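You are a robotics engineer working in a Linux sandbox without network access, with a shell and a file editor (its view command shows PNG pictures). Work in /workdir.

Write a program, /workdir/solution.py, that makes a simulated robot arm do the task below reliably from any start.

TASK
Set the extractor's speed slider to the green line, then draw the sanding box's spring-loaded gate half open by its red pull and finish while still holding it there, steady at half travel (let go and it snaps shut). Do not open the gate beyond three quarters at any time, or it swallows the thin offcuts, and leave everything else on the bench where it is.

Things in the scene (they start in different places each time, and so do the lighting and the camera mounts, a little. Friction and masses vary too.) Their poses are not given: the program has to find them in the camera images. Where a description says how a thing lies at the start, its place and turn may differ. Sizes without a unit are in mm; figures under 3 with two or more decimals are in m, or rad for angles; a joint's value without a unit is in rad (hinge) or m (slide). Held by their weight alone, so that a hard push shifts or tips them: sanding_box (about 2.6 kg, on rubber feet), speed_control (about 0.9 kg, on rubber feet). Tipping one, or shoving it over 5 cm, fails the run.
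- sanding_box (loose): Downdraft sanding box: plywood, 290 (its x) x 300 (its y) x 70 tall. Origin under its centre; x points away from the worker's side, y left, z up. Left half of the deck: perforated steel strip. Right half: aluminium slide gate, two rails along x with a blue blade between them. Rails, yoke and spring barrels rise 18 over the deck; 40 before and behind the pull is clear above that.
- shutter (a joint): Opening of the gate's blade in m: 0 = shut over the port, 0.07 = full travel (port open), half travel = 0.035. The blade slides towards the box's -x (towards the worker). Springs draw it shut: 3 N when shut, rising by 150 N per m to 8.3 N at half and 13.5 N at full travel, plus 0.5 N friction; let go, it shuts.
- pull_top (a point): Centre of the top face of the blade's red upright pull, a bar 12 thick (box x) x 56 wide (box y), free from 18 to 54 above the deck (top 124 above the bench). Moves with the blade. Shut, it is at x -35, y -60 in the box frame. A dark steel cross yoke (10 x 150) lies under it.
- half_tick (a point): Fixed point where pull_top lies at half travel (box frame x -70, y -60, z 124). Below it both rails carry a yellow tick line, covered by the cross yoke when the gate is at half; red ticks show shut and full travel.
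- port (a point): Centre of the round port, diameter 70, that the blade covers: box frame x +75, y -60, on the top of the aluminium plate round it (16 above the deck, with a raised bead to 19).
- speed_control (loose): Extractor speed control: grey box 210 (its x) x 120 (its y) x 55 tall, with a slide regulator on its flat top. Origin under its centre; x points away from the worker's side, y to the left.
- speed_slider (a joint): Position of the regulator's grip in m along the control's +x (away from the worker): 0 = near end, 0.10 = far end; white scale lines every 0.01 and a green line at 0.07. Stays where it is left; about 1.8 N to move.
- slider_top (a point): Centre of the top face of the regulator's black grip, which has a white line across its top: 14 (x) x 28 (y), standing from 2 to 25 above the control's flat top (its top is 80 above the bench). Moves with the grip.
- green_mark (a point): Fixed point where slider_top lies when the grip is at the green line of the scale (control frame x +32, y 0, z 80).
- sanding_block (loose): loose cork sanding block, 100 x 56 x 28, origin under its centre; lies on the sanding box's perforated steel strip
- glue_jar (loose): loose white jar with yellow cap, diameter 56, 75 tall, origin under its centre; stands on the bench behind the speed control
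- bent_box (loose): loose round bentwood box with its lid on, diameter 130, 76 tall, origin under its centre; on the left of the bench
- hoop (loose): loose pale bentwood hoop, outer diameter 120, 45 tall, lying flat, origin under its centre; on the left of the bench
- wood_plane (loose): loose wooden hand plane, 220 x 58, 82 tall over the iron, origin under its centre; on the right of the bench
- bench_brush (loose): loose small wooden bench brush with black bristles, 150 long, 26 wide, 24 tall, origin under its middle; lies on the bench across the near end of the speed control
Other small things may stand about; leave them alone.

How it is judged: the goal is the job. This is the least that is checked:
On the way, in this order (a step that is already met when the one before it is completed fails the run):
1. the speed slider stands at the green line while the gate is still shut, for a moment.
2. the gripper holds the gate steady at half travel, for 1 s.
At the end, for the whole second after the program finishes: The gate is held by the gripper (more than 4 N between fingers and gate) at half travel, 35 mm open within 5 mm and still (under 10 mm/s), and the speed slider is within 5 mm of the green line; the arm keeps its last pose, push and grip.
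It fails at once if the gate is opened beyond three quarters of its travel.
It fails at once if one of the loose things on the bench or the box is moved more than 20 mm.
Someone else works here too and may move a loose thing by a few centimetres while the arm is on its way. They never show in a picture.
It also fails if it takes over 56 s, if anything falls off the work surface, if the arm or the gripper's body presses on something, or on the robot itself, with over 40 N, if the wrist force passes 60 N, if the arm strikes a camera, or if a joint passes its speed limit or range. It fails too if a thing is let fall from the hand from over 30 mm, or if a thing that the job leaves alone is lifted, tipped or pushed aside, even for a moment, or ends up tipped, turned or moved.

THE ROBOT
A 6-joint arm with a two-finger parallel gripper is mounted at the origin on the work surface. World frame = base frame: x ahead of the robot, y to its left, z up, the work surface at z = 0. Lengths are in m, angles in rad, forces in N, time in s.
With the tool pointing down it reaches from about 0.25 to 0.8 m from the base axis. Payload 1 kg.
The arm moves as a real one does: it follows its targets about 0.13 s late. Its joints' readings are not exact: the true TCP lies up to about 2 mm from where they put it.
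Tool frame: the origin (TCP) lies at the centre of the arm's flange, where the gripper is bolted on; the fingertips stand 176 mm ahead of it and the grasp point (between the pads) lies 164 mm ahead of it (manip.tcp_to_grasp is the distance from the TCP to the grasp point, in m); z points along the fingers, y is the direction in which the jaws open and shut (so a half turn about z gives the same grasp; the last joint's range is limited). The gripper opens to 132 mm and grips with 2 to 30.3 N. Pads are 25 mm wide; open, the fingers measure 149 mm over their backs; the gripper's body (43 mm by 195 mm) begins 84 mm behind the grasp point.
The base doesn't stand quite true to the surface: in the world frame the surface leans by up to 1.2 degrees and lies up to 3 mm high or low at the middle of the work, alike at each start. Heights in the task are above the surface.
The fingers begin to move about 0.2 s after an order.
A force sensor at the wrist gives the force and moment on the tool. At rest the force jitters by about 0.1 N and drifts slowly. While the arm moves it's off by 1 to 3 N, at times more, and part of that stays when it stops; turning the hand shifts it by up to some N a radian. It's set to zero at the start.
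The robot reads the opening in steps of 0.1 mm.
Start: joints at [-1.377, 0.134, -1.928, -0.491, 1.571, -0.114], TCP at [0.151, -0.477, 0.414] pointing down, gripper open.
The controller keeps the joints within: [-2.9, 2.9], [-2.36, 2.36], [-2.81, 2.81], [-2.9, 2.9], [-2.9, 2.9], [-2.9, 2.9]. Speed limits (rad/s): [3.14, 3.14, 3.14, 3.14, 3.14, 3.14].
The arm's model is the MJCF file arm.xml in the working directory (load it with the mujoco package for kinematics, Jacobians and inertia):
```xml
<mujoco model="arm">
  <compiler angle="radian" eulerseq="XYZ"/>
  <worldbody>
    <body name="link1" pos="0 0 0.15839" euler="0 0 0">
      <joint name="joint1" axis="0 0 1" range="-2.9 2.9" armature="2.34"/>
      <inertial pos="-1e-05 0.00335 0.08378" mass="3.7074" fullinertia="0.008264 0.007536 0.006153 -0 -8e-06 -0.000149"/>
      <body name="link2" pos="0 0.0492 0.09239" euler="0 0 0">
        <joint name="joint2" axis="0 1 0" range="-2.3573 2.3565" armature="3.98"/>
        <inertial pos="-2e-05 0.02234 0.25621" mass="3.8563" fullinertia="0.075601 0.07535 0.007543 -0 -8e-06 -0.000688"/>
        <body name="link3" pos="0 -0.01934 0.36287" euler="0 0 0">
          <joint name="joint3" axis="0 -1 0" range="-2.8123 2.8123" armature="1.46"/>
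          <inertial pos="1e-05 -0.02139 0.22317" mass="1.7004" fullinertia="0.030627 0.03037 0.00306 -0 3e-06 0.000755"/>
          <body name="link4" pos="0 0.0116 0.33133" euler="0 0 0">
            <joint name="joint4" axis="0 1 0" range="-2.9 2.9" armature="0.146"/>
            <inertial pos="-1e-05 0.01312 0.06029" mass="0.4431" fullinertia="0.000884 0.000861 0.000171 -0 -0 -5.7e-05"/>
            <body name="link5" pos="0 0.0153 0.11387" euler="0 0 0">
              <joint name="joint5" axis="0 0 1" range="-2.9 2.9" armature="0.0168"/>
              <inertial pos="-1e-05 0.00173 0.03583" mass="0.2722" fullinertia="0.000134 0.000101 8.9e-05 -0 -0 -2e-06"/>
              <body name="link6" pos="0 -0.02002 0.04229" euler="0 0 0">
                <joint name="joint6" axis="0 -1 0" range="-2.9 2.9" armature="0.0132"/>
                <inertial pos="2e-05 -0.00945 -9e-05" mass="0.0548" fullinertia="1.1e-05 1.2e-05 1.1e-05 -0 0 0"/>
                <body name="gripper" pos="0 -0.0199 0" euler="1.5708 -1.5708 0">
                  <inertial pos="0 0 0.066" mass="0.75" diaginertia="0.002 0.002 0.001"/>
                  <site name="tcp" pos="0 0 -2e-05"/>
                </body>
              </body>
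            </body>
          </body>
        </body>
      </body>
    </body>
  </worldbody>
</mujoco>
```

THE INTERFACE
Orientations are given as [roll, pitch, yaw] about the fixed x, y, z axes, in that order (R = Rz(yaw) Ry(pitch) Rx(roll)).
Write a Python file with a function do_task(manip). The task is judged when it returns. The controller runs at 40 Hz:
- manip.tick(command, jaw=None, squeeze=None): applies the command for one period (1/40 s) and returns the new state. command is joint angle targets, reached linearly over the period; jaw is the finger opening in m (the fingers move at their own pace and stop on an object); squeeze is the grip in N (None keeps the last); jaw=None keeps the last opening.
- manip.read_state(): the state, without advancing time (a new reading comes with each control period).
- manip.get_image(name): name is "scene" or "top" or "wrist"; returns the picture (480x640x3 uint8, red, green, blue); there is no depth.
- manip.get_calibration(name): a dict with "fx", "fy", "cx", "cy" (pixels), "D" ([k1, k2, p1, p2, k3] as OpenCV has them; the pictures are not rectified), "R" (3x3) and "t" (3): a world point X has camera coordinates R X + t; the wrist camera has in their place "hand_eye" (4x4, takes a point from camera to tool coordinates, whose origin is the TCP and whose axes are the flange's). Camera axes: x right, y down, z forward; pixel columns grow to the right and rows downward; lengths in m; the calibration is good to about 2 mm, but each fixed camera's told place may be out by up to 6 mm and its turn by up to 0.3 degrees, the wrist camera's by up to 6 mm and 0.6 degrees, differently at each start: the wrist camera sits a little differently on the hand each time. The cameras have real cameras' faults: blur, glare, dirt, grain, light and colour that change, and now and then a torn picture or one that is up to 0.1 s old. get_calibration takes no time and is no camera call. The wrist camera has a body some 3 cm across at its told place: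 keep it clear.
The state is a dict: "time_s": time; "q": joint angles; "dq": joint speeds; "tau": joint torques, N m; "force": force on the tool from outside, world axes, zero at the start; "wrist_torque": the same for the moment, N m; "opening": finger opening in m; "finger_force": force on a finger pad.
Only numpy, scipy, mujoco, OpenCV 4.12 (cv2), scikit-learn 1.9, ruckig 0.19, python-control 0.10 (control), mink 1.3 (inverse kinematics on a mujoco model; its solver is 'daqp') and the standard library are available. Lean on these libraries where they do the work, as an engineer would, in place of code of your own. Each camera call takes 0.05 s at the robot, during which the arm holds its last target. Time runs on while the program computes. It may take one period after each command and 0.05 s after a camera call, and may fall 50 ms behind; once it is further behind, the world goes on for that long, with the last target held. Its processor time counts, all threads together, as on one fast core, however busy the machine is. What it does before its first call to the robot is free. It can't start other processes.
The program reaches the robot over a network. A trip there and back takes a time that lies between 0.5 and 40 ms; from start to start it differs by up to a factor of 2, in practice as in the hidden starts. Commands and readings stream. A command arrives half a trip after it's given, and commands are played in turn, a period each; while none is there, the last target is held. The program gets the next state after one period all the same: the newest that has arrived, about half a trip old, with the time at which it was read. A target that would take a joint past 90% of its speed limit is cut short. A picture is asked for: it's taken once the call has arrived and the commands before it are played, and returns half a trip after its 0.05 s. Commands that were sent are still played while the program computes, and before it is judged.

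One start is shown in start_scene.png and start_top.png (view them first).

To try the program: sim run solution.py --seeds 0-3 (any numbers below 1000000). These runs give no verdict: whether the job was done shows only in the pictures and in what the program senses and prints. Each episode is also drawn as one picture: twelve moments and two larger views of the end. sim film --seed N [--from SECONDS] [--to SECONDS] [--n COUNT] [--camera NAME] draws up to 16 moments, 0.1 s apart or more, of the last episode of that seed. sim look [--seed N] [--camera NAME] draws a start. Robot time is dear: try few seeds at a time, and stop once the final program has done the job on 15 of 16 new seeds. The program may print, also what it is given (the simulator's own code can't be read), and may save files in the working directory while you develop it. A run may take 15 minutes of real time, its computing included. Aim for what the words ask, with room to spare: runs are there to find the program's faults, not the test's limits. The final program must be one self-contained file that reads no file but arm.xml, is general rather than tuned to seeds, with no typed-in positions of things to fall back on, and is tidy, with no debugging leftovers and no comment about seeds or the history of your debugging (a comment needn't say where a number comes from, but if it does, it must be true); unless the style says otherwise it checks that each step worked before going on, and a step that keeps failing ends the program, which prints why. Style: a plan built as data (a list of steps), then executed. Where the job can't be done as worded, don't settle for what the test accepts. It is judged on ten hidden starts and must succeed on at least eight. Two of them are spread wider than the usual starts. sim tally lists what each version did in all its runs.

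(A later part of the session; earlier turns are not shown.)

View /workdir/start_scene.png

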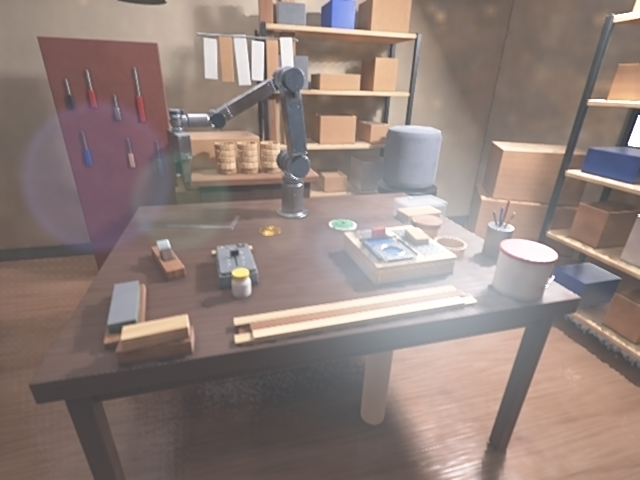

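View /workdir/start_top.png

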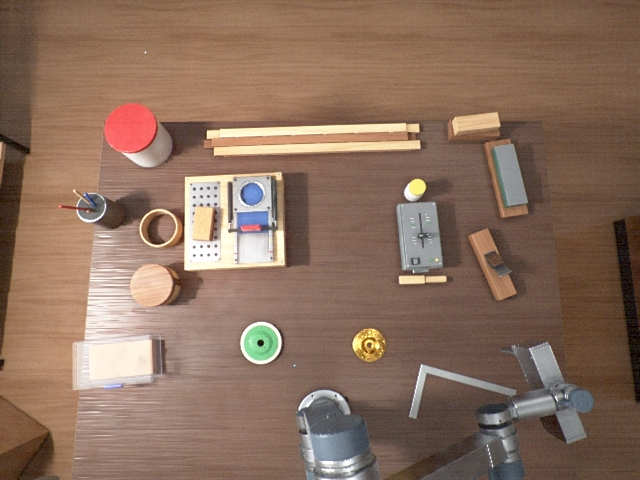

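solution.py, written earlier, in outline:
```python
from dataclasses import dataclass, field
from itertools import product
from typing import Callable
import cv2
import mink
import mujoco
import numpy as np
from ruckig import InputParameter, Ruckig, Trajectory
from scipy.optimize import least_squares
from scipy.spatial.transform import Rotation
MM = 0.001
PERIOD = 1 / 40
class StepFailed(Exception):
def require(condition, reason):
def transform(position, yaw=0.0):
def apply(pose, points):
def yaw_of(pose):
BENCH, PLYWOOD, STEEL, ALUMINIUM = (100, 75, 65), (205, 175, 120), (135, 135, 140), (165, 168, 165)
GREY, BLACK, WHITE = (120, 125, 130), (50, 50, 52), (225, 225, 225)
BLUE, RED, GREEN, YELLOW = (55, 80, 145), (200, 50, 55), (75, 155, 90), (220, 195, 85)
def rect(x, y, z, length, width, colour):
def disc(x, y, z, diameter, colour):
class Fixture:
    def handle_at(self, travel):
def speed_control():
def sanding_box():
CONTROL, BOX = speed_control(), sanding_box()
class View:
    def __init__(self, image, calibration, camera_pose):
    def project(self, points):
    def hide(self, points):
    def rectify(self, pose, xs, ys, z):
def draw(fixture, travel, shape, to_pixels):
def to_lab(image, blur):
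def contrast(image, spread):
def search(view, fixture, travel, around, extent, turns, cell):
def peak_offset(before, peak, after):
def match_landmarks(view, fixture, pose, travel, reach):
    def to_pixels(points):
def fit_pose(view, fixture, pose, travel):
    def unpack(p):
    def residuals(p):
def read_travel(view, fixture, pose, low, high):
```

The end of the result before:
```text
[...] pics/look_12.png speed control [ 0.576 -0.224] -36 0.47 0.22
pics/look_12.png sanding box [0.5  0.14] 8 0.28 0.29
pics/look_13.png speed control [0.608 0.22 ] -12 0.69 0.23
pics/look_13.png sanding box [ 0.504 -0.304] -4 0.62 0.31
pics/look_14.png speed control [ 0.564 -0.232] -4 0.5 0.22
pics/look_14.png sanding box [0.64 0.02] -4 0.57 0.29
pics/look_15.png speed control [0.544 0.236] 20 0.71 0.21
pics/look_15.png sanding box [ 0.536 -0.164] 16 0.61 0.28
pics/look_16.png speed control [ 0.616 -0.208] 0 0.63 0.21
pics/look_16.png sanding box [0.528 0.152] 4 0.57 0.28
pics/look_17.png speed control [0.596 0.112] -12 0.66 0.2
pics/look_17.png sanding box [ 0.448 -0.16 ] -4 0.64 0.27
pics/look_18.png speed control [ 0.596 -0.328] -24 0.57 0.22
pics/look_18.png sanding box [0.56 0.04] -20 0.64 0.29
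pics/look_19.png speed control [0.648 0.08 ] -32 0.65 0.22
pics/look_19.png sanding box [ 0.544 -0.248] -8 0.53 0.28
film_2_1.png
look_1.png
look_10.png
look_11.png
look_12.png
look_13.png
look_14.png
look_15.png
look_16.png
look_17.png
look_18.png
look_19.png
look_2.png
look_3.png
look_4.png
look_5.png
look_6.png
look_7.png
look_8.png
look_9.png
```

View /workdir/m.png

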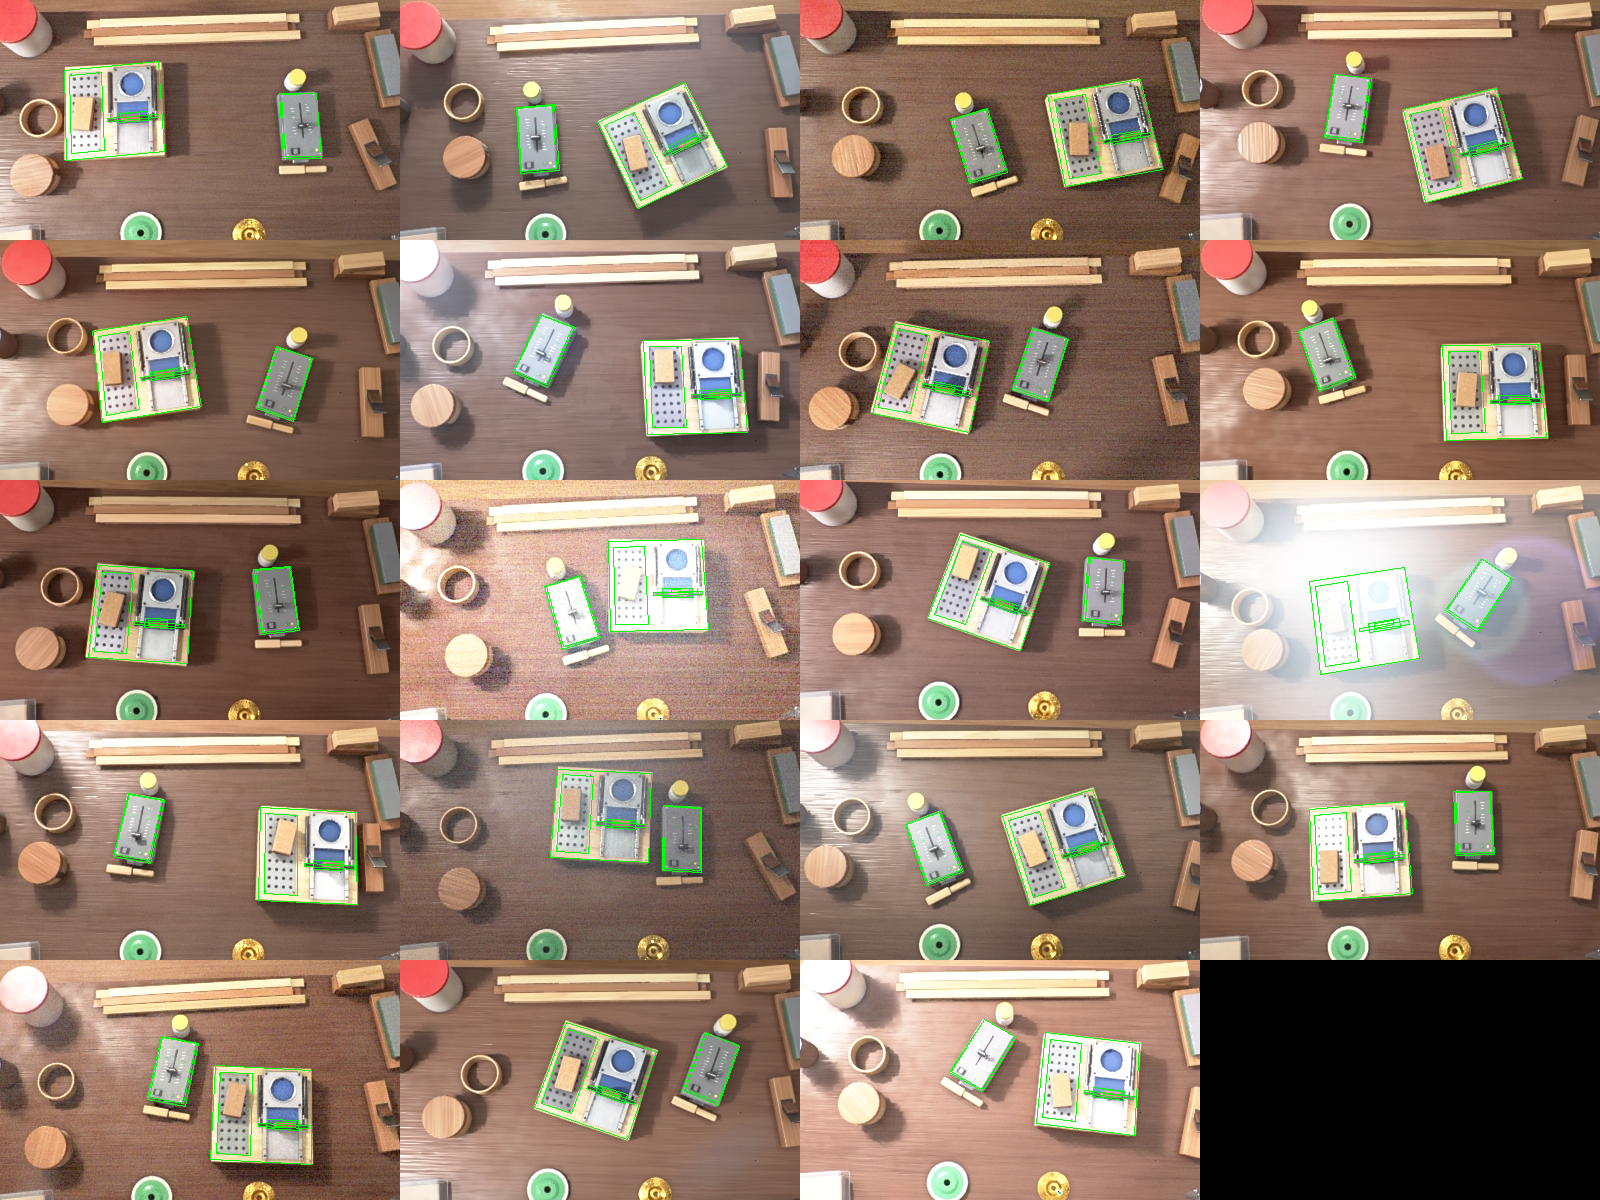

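```bash
cd /workdir; cat > t4.py <<'E'
import cv2,numpy as np,pickle,glob,time
cv2.setNumThreads(1)
np.set_printoptions(precision=2,suppress=True)
from solution import *
c,o=pickle.load(open('data/w1.pkl','rb'))
out=[];res={}
for i,(im,T,op) in enumerate(o):
    fx,g=(BOX,transform([.48,-.16,0],.42)) if i<6 else (CONTROL,transform([.508,.224,0],.07))
    v=View(im,c,T@c['hand_eye'])
    for s in (-1,1):
        v.hide(apply(T,list(product((-.02,.02),(s*(op/2-.006),s*(op/2+.018)),(.09,.18)))))
    t=time.time()
    p,s=search(v,fx,0,g,(.07,.07),np.radians(np.arange(-16,17,2)),.002); t1=time.time()
    p=fit_pose(v,fx,p,0); t2=time.time()
    tr=read_travel(v,fx,p,-.008,fx.stroke+.008)
    print(i,round(s,2),DEBUG['params'],DEBUG['good'],DEBUG['in_view'],round(tr*1000,2),round(DEBUG['best'],2),round(t1-t,2),round(t2-t1,2))
    m=draw(fx,0,im.shape,lambda q:v.project(apply(p,q)))
    e=cv2.Canny(m,40,80); oo=im.copy(); oo[e>0]=(0,255,0); oo[v.hidden>0]//=2
    for P,px in zip(DEBUG['points'],DEBUG['pixels']):
        q=v.project(apply(p,P)); cv2.line(oo,tuple(q.round().astype(int)),tuple((q+10*(px-q)).round().astype(int)),(255,0,255),2)
    out.append(oo[...,::-1])
cv2.imwrite('m.png',np.vstack([np.hstack(out[i:i+3]) for i in (0,3)]))
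cv2.imwrite('m2.png',np.vstack([np.hstack(out[i:i+3]) for i in (6,9)]))
E
python3 t4.py
```

View /workdir/m.png

View /workdir/m2.png

```text
Traceback (most recent call last):
  File "/workdir/t4.py", line 14, in <module>
    p=fit_pose(v,fx,p,0); t2=time.time()
  File "/workdir/solution.py", line 262, in fit_pose
    require(good >= max(6, 0.4 * in_view), f"only {good} of {in_view} markings fit the {fixture.name}")
    ~~~~~~~^^^^^^^^^^^^^^^^^^^^^^^^^^^^^^^^^^^^^^^^^^^^^^^^^^^^^^^^^^^^^^^^^^^^^^^^^^^^^^^^^^^^^^^^^^^^
  File "/workdir/solution.py", line 29, in require
    raise StepFailed(reason)
solution.StepFailed: only 5 of 16 markings fit the sanding box
```

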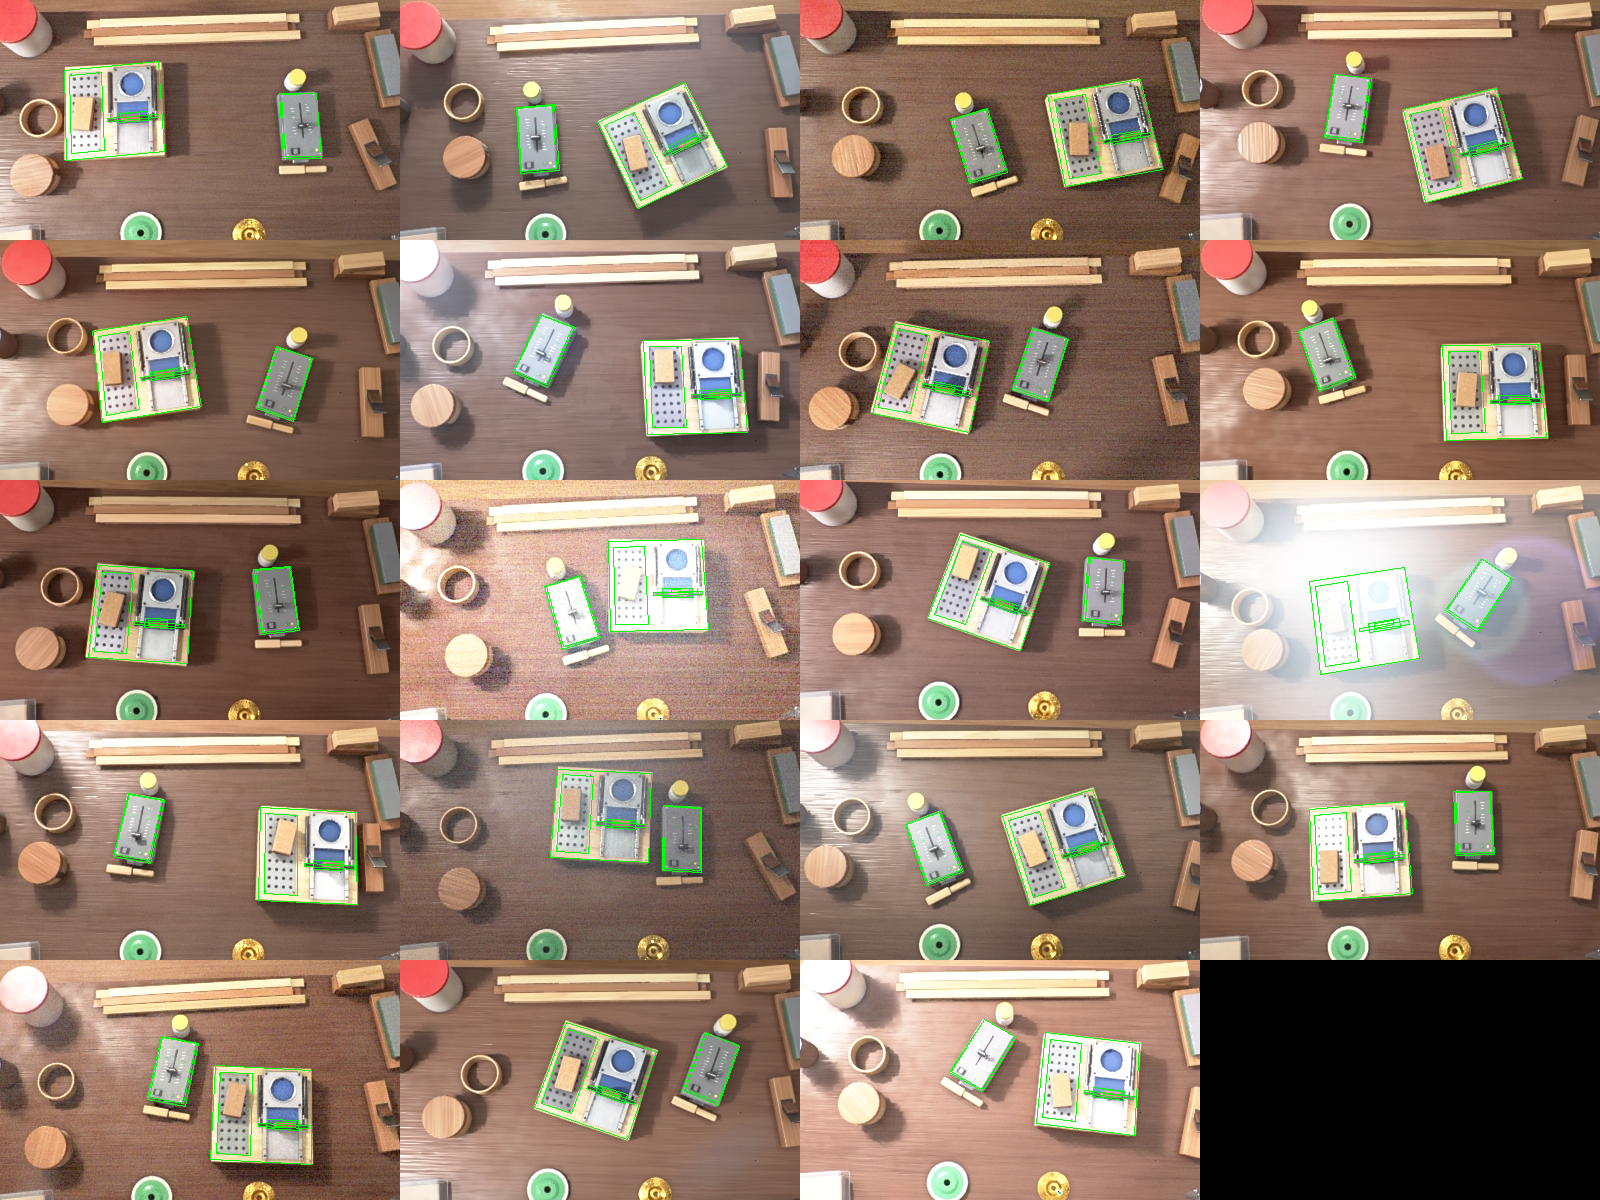

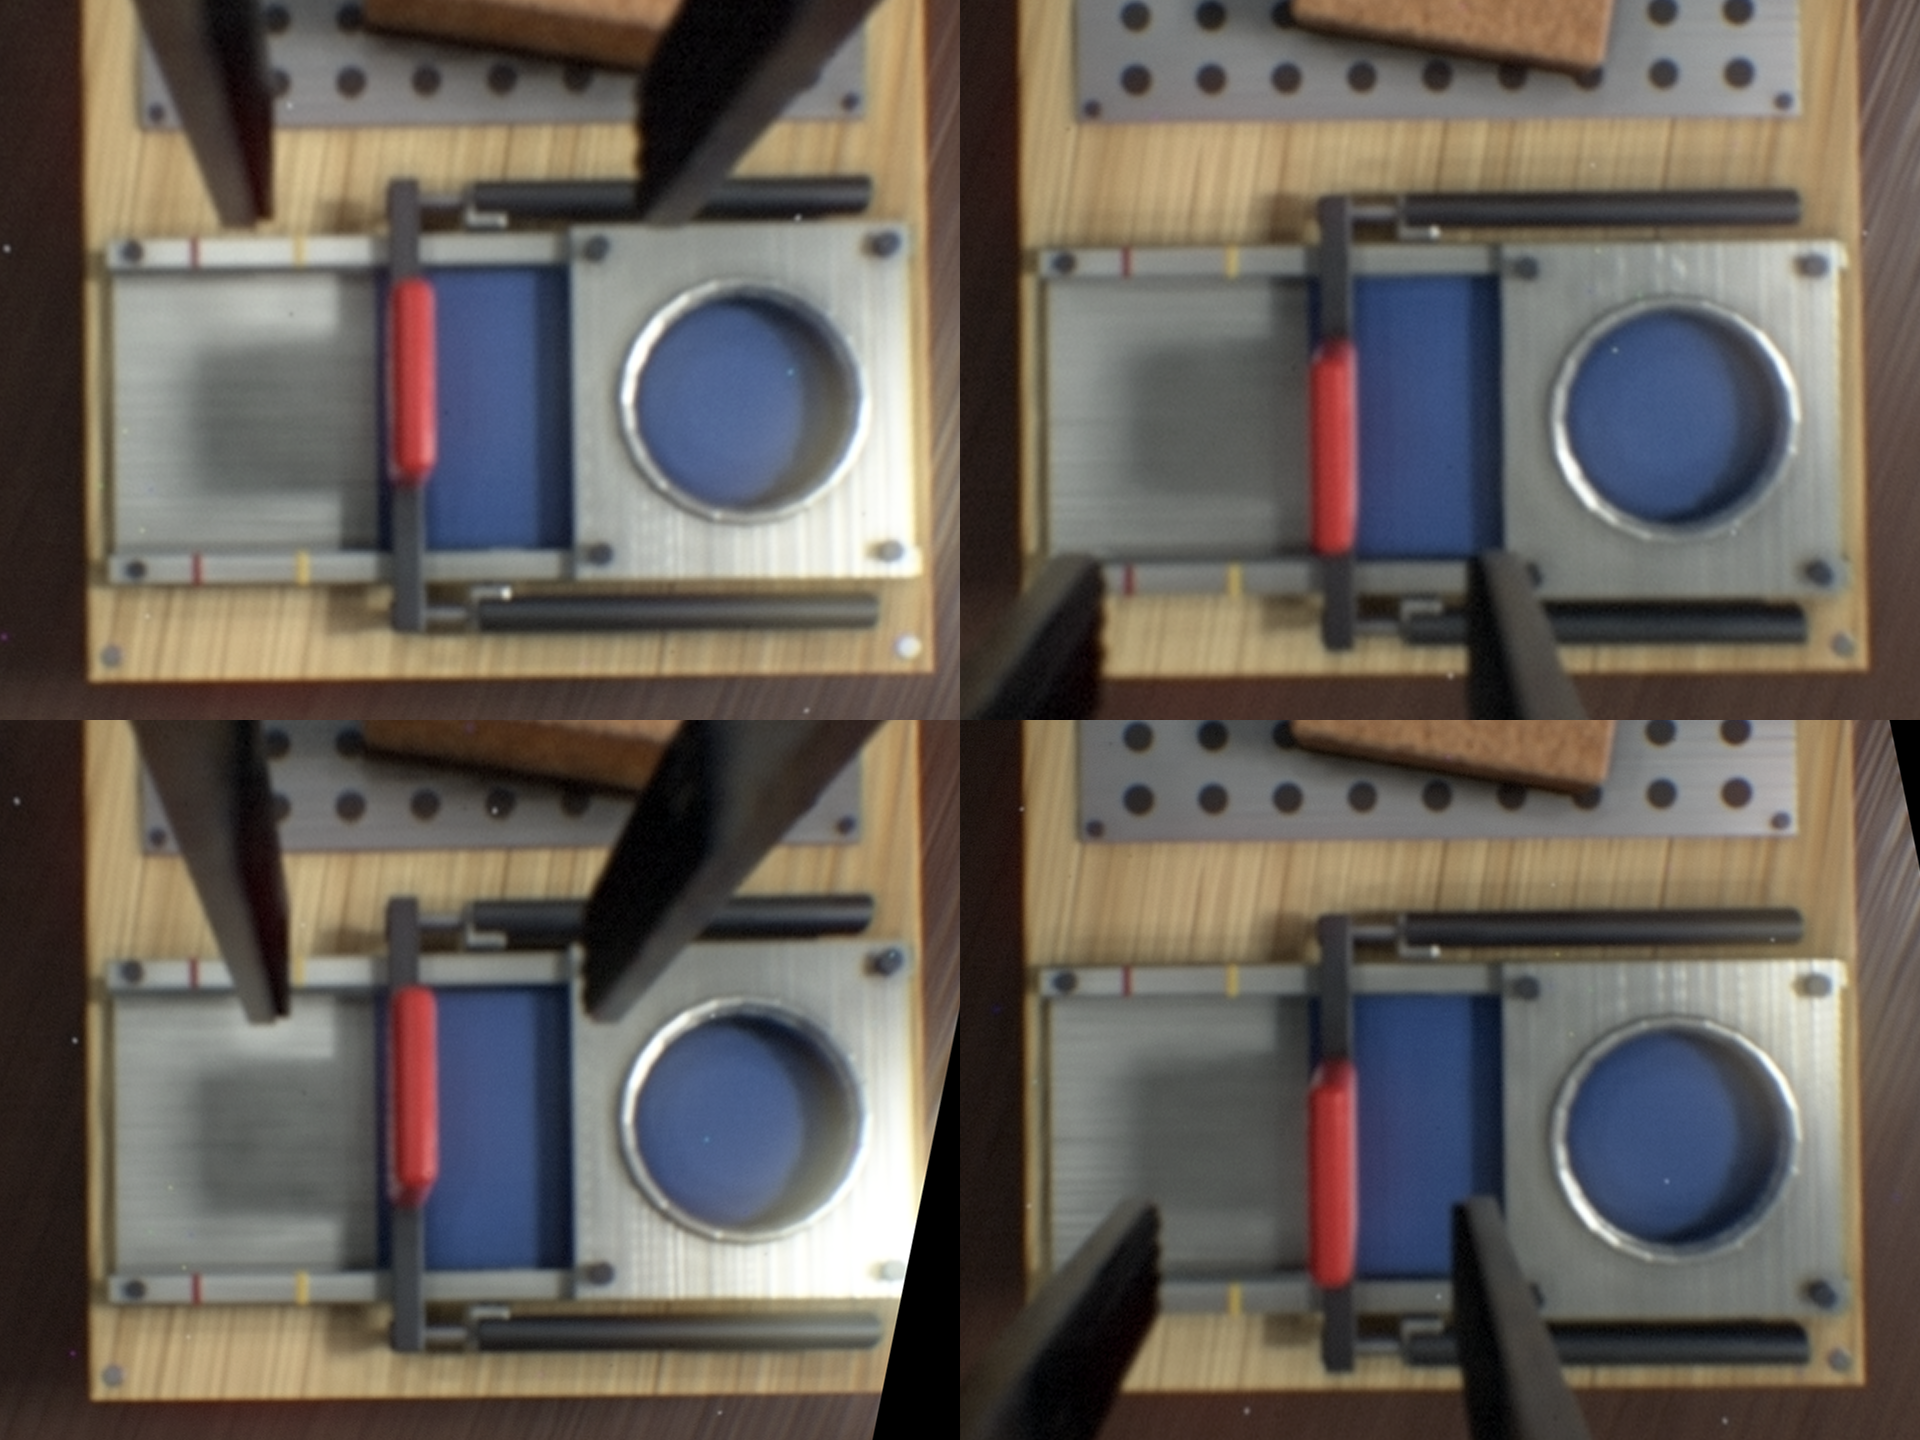

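```bash
cd /workdir; cat > t5.py <<'E'
import numpy as np,pickle
from scipy.optimize import least_squares
np.set_printoptions(precision=1,suppress=True)
c,o=pickle.load(open('data/w1.pkl','rb'))
pts={'rs+':((131,251),(104,263)),'red+':((194,251),(167,262)),'red-':((198,568),(170,579)),'y+':((299,250),(272,262)),'y-':((303,567),(275,579)),
'ps1':((596,247),(566,267)),'ps2':((885,243),(853,264)),'ps3':((889,550),(859,572)),'bead':((743,401),(716,417)),'bar+':((872,193),(841,207)),'bar-':((878,610),(847,622)),
'yk+':((402,180),(375,197)),'yk-':((409,630),(378,648)),'h':((350,81),(326,77)),'h2':((501,79),(476,76)),'ss1':((156,112),(132,108)),'ss2':((850,101),(823,100)),'c1':((934,671),(908,668)),'c2':((89,682),(66,680)),'ds':((907,647),(882,644)),
'hrow2':((350,20),(326,14))}
R=lambda t:np.array([[np.cos(t),-np.sin(t),0],[np.sin(t),np.cos(t),0],[0,0,1]])
def tri(e):
    out={}
    for k,pp in pts.items():
        A=np.zeros((3,3));b=np.zeros(3)
        for i,(u,v) in zip((0,3),pp):
            T=o[i][1];C=(T@c['hand_eye'])[:3,3]
            P=np.array([.472,-.234,.086])+R(.38)@[-.13+u/3000,.13-v/3000,0]
            d=(P-C)/np.linalg.norm(P-C);C=C+T[:3,:3]@e
            M=np.eye(3)-np.outer(d,d);A+=M;b+=M@C
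        out[k]=np.linalg.solve(A,b)
    return out
from scipy.spatial.transform import Rotation as Ro
def f(p,full=False):
    X=tri([p[6],-.0045*p[7],0]);Rm=Ro.from_rotvec(p[3:6]).as_matrix()
    L={k:(Rm.T@(v-p[:3]))*1000 for k,v in X.items()}
    if full: return L
    return np.r_[L['c1']-[145,-150,70],L['c2']-[-145,-150,70],L['ss1'][2]-72,L['ss2'][2]-72,L['h'][2]-71,L['bead']-[75,-60,88],L['y+'][0]+70,L['y-'][0]+70,L['red+'][0]+105,L['red-'][0]+105,L['y+'][1]+L['y-'][1]+120,p[7]-1]
for s in (1,):
    r=least_squares(f,[.48,-.16,0,0,0,.4,0,s]);print(r.x*1000,r.fun)
for k,v in f(r.x,True).items():print(k,v)
E
python3 t5.py
```

```text
[ 485.5 -172.7    5.    -8.6   -0.1  392.3    2.1 -638.1] [-0.5 -0.2  1.8  0.6 -0.5  0.4 -0.1  1.1  0.9  0.8  0.1 -3.9 -0.1 -0.3
 -0.1 -0.3  0.3 -1.6]
rs+ [-125.9   -6.8   81.9]
red+ [-105.1   -6.8   81.3]
red- [-105.3 -112.3   80.2]
y+ [-70.1  -7.2  82. ]
y- [ -70.3 -112.5   81.1]
ps1 [26.9 -9.6 87.2]
ps2 [120.8  -9.8  87.6]
ps3 [ 120.5 -109.9   88.1]
bead [ 75.8 -59.9  84.1]
bar+ [119.2   8.7  83.2]
bar- [ 119.4 -129.1   82.2]
yk+ [-35.7  14.1  85.3]
yk- [ -35.9 -133.8   85.3]
h [-52.5  55.1  71.9]
h2 [-0.9 54.7 72.4]
ss1 [-119.2   45.2   71.9]
ss2 [118.1  45.   73.1]
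c1 [ 144.5 -150.2   71.8]
c2 [-144.4 -150.5   70.4]
ds [ 135.7 -141.9   71.5]
hrow2 [-52.3  76.9  70.8]
```

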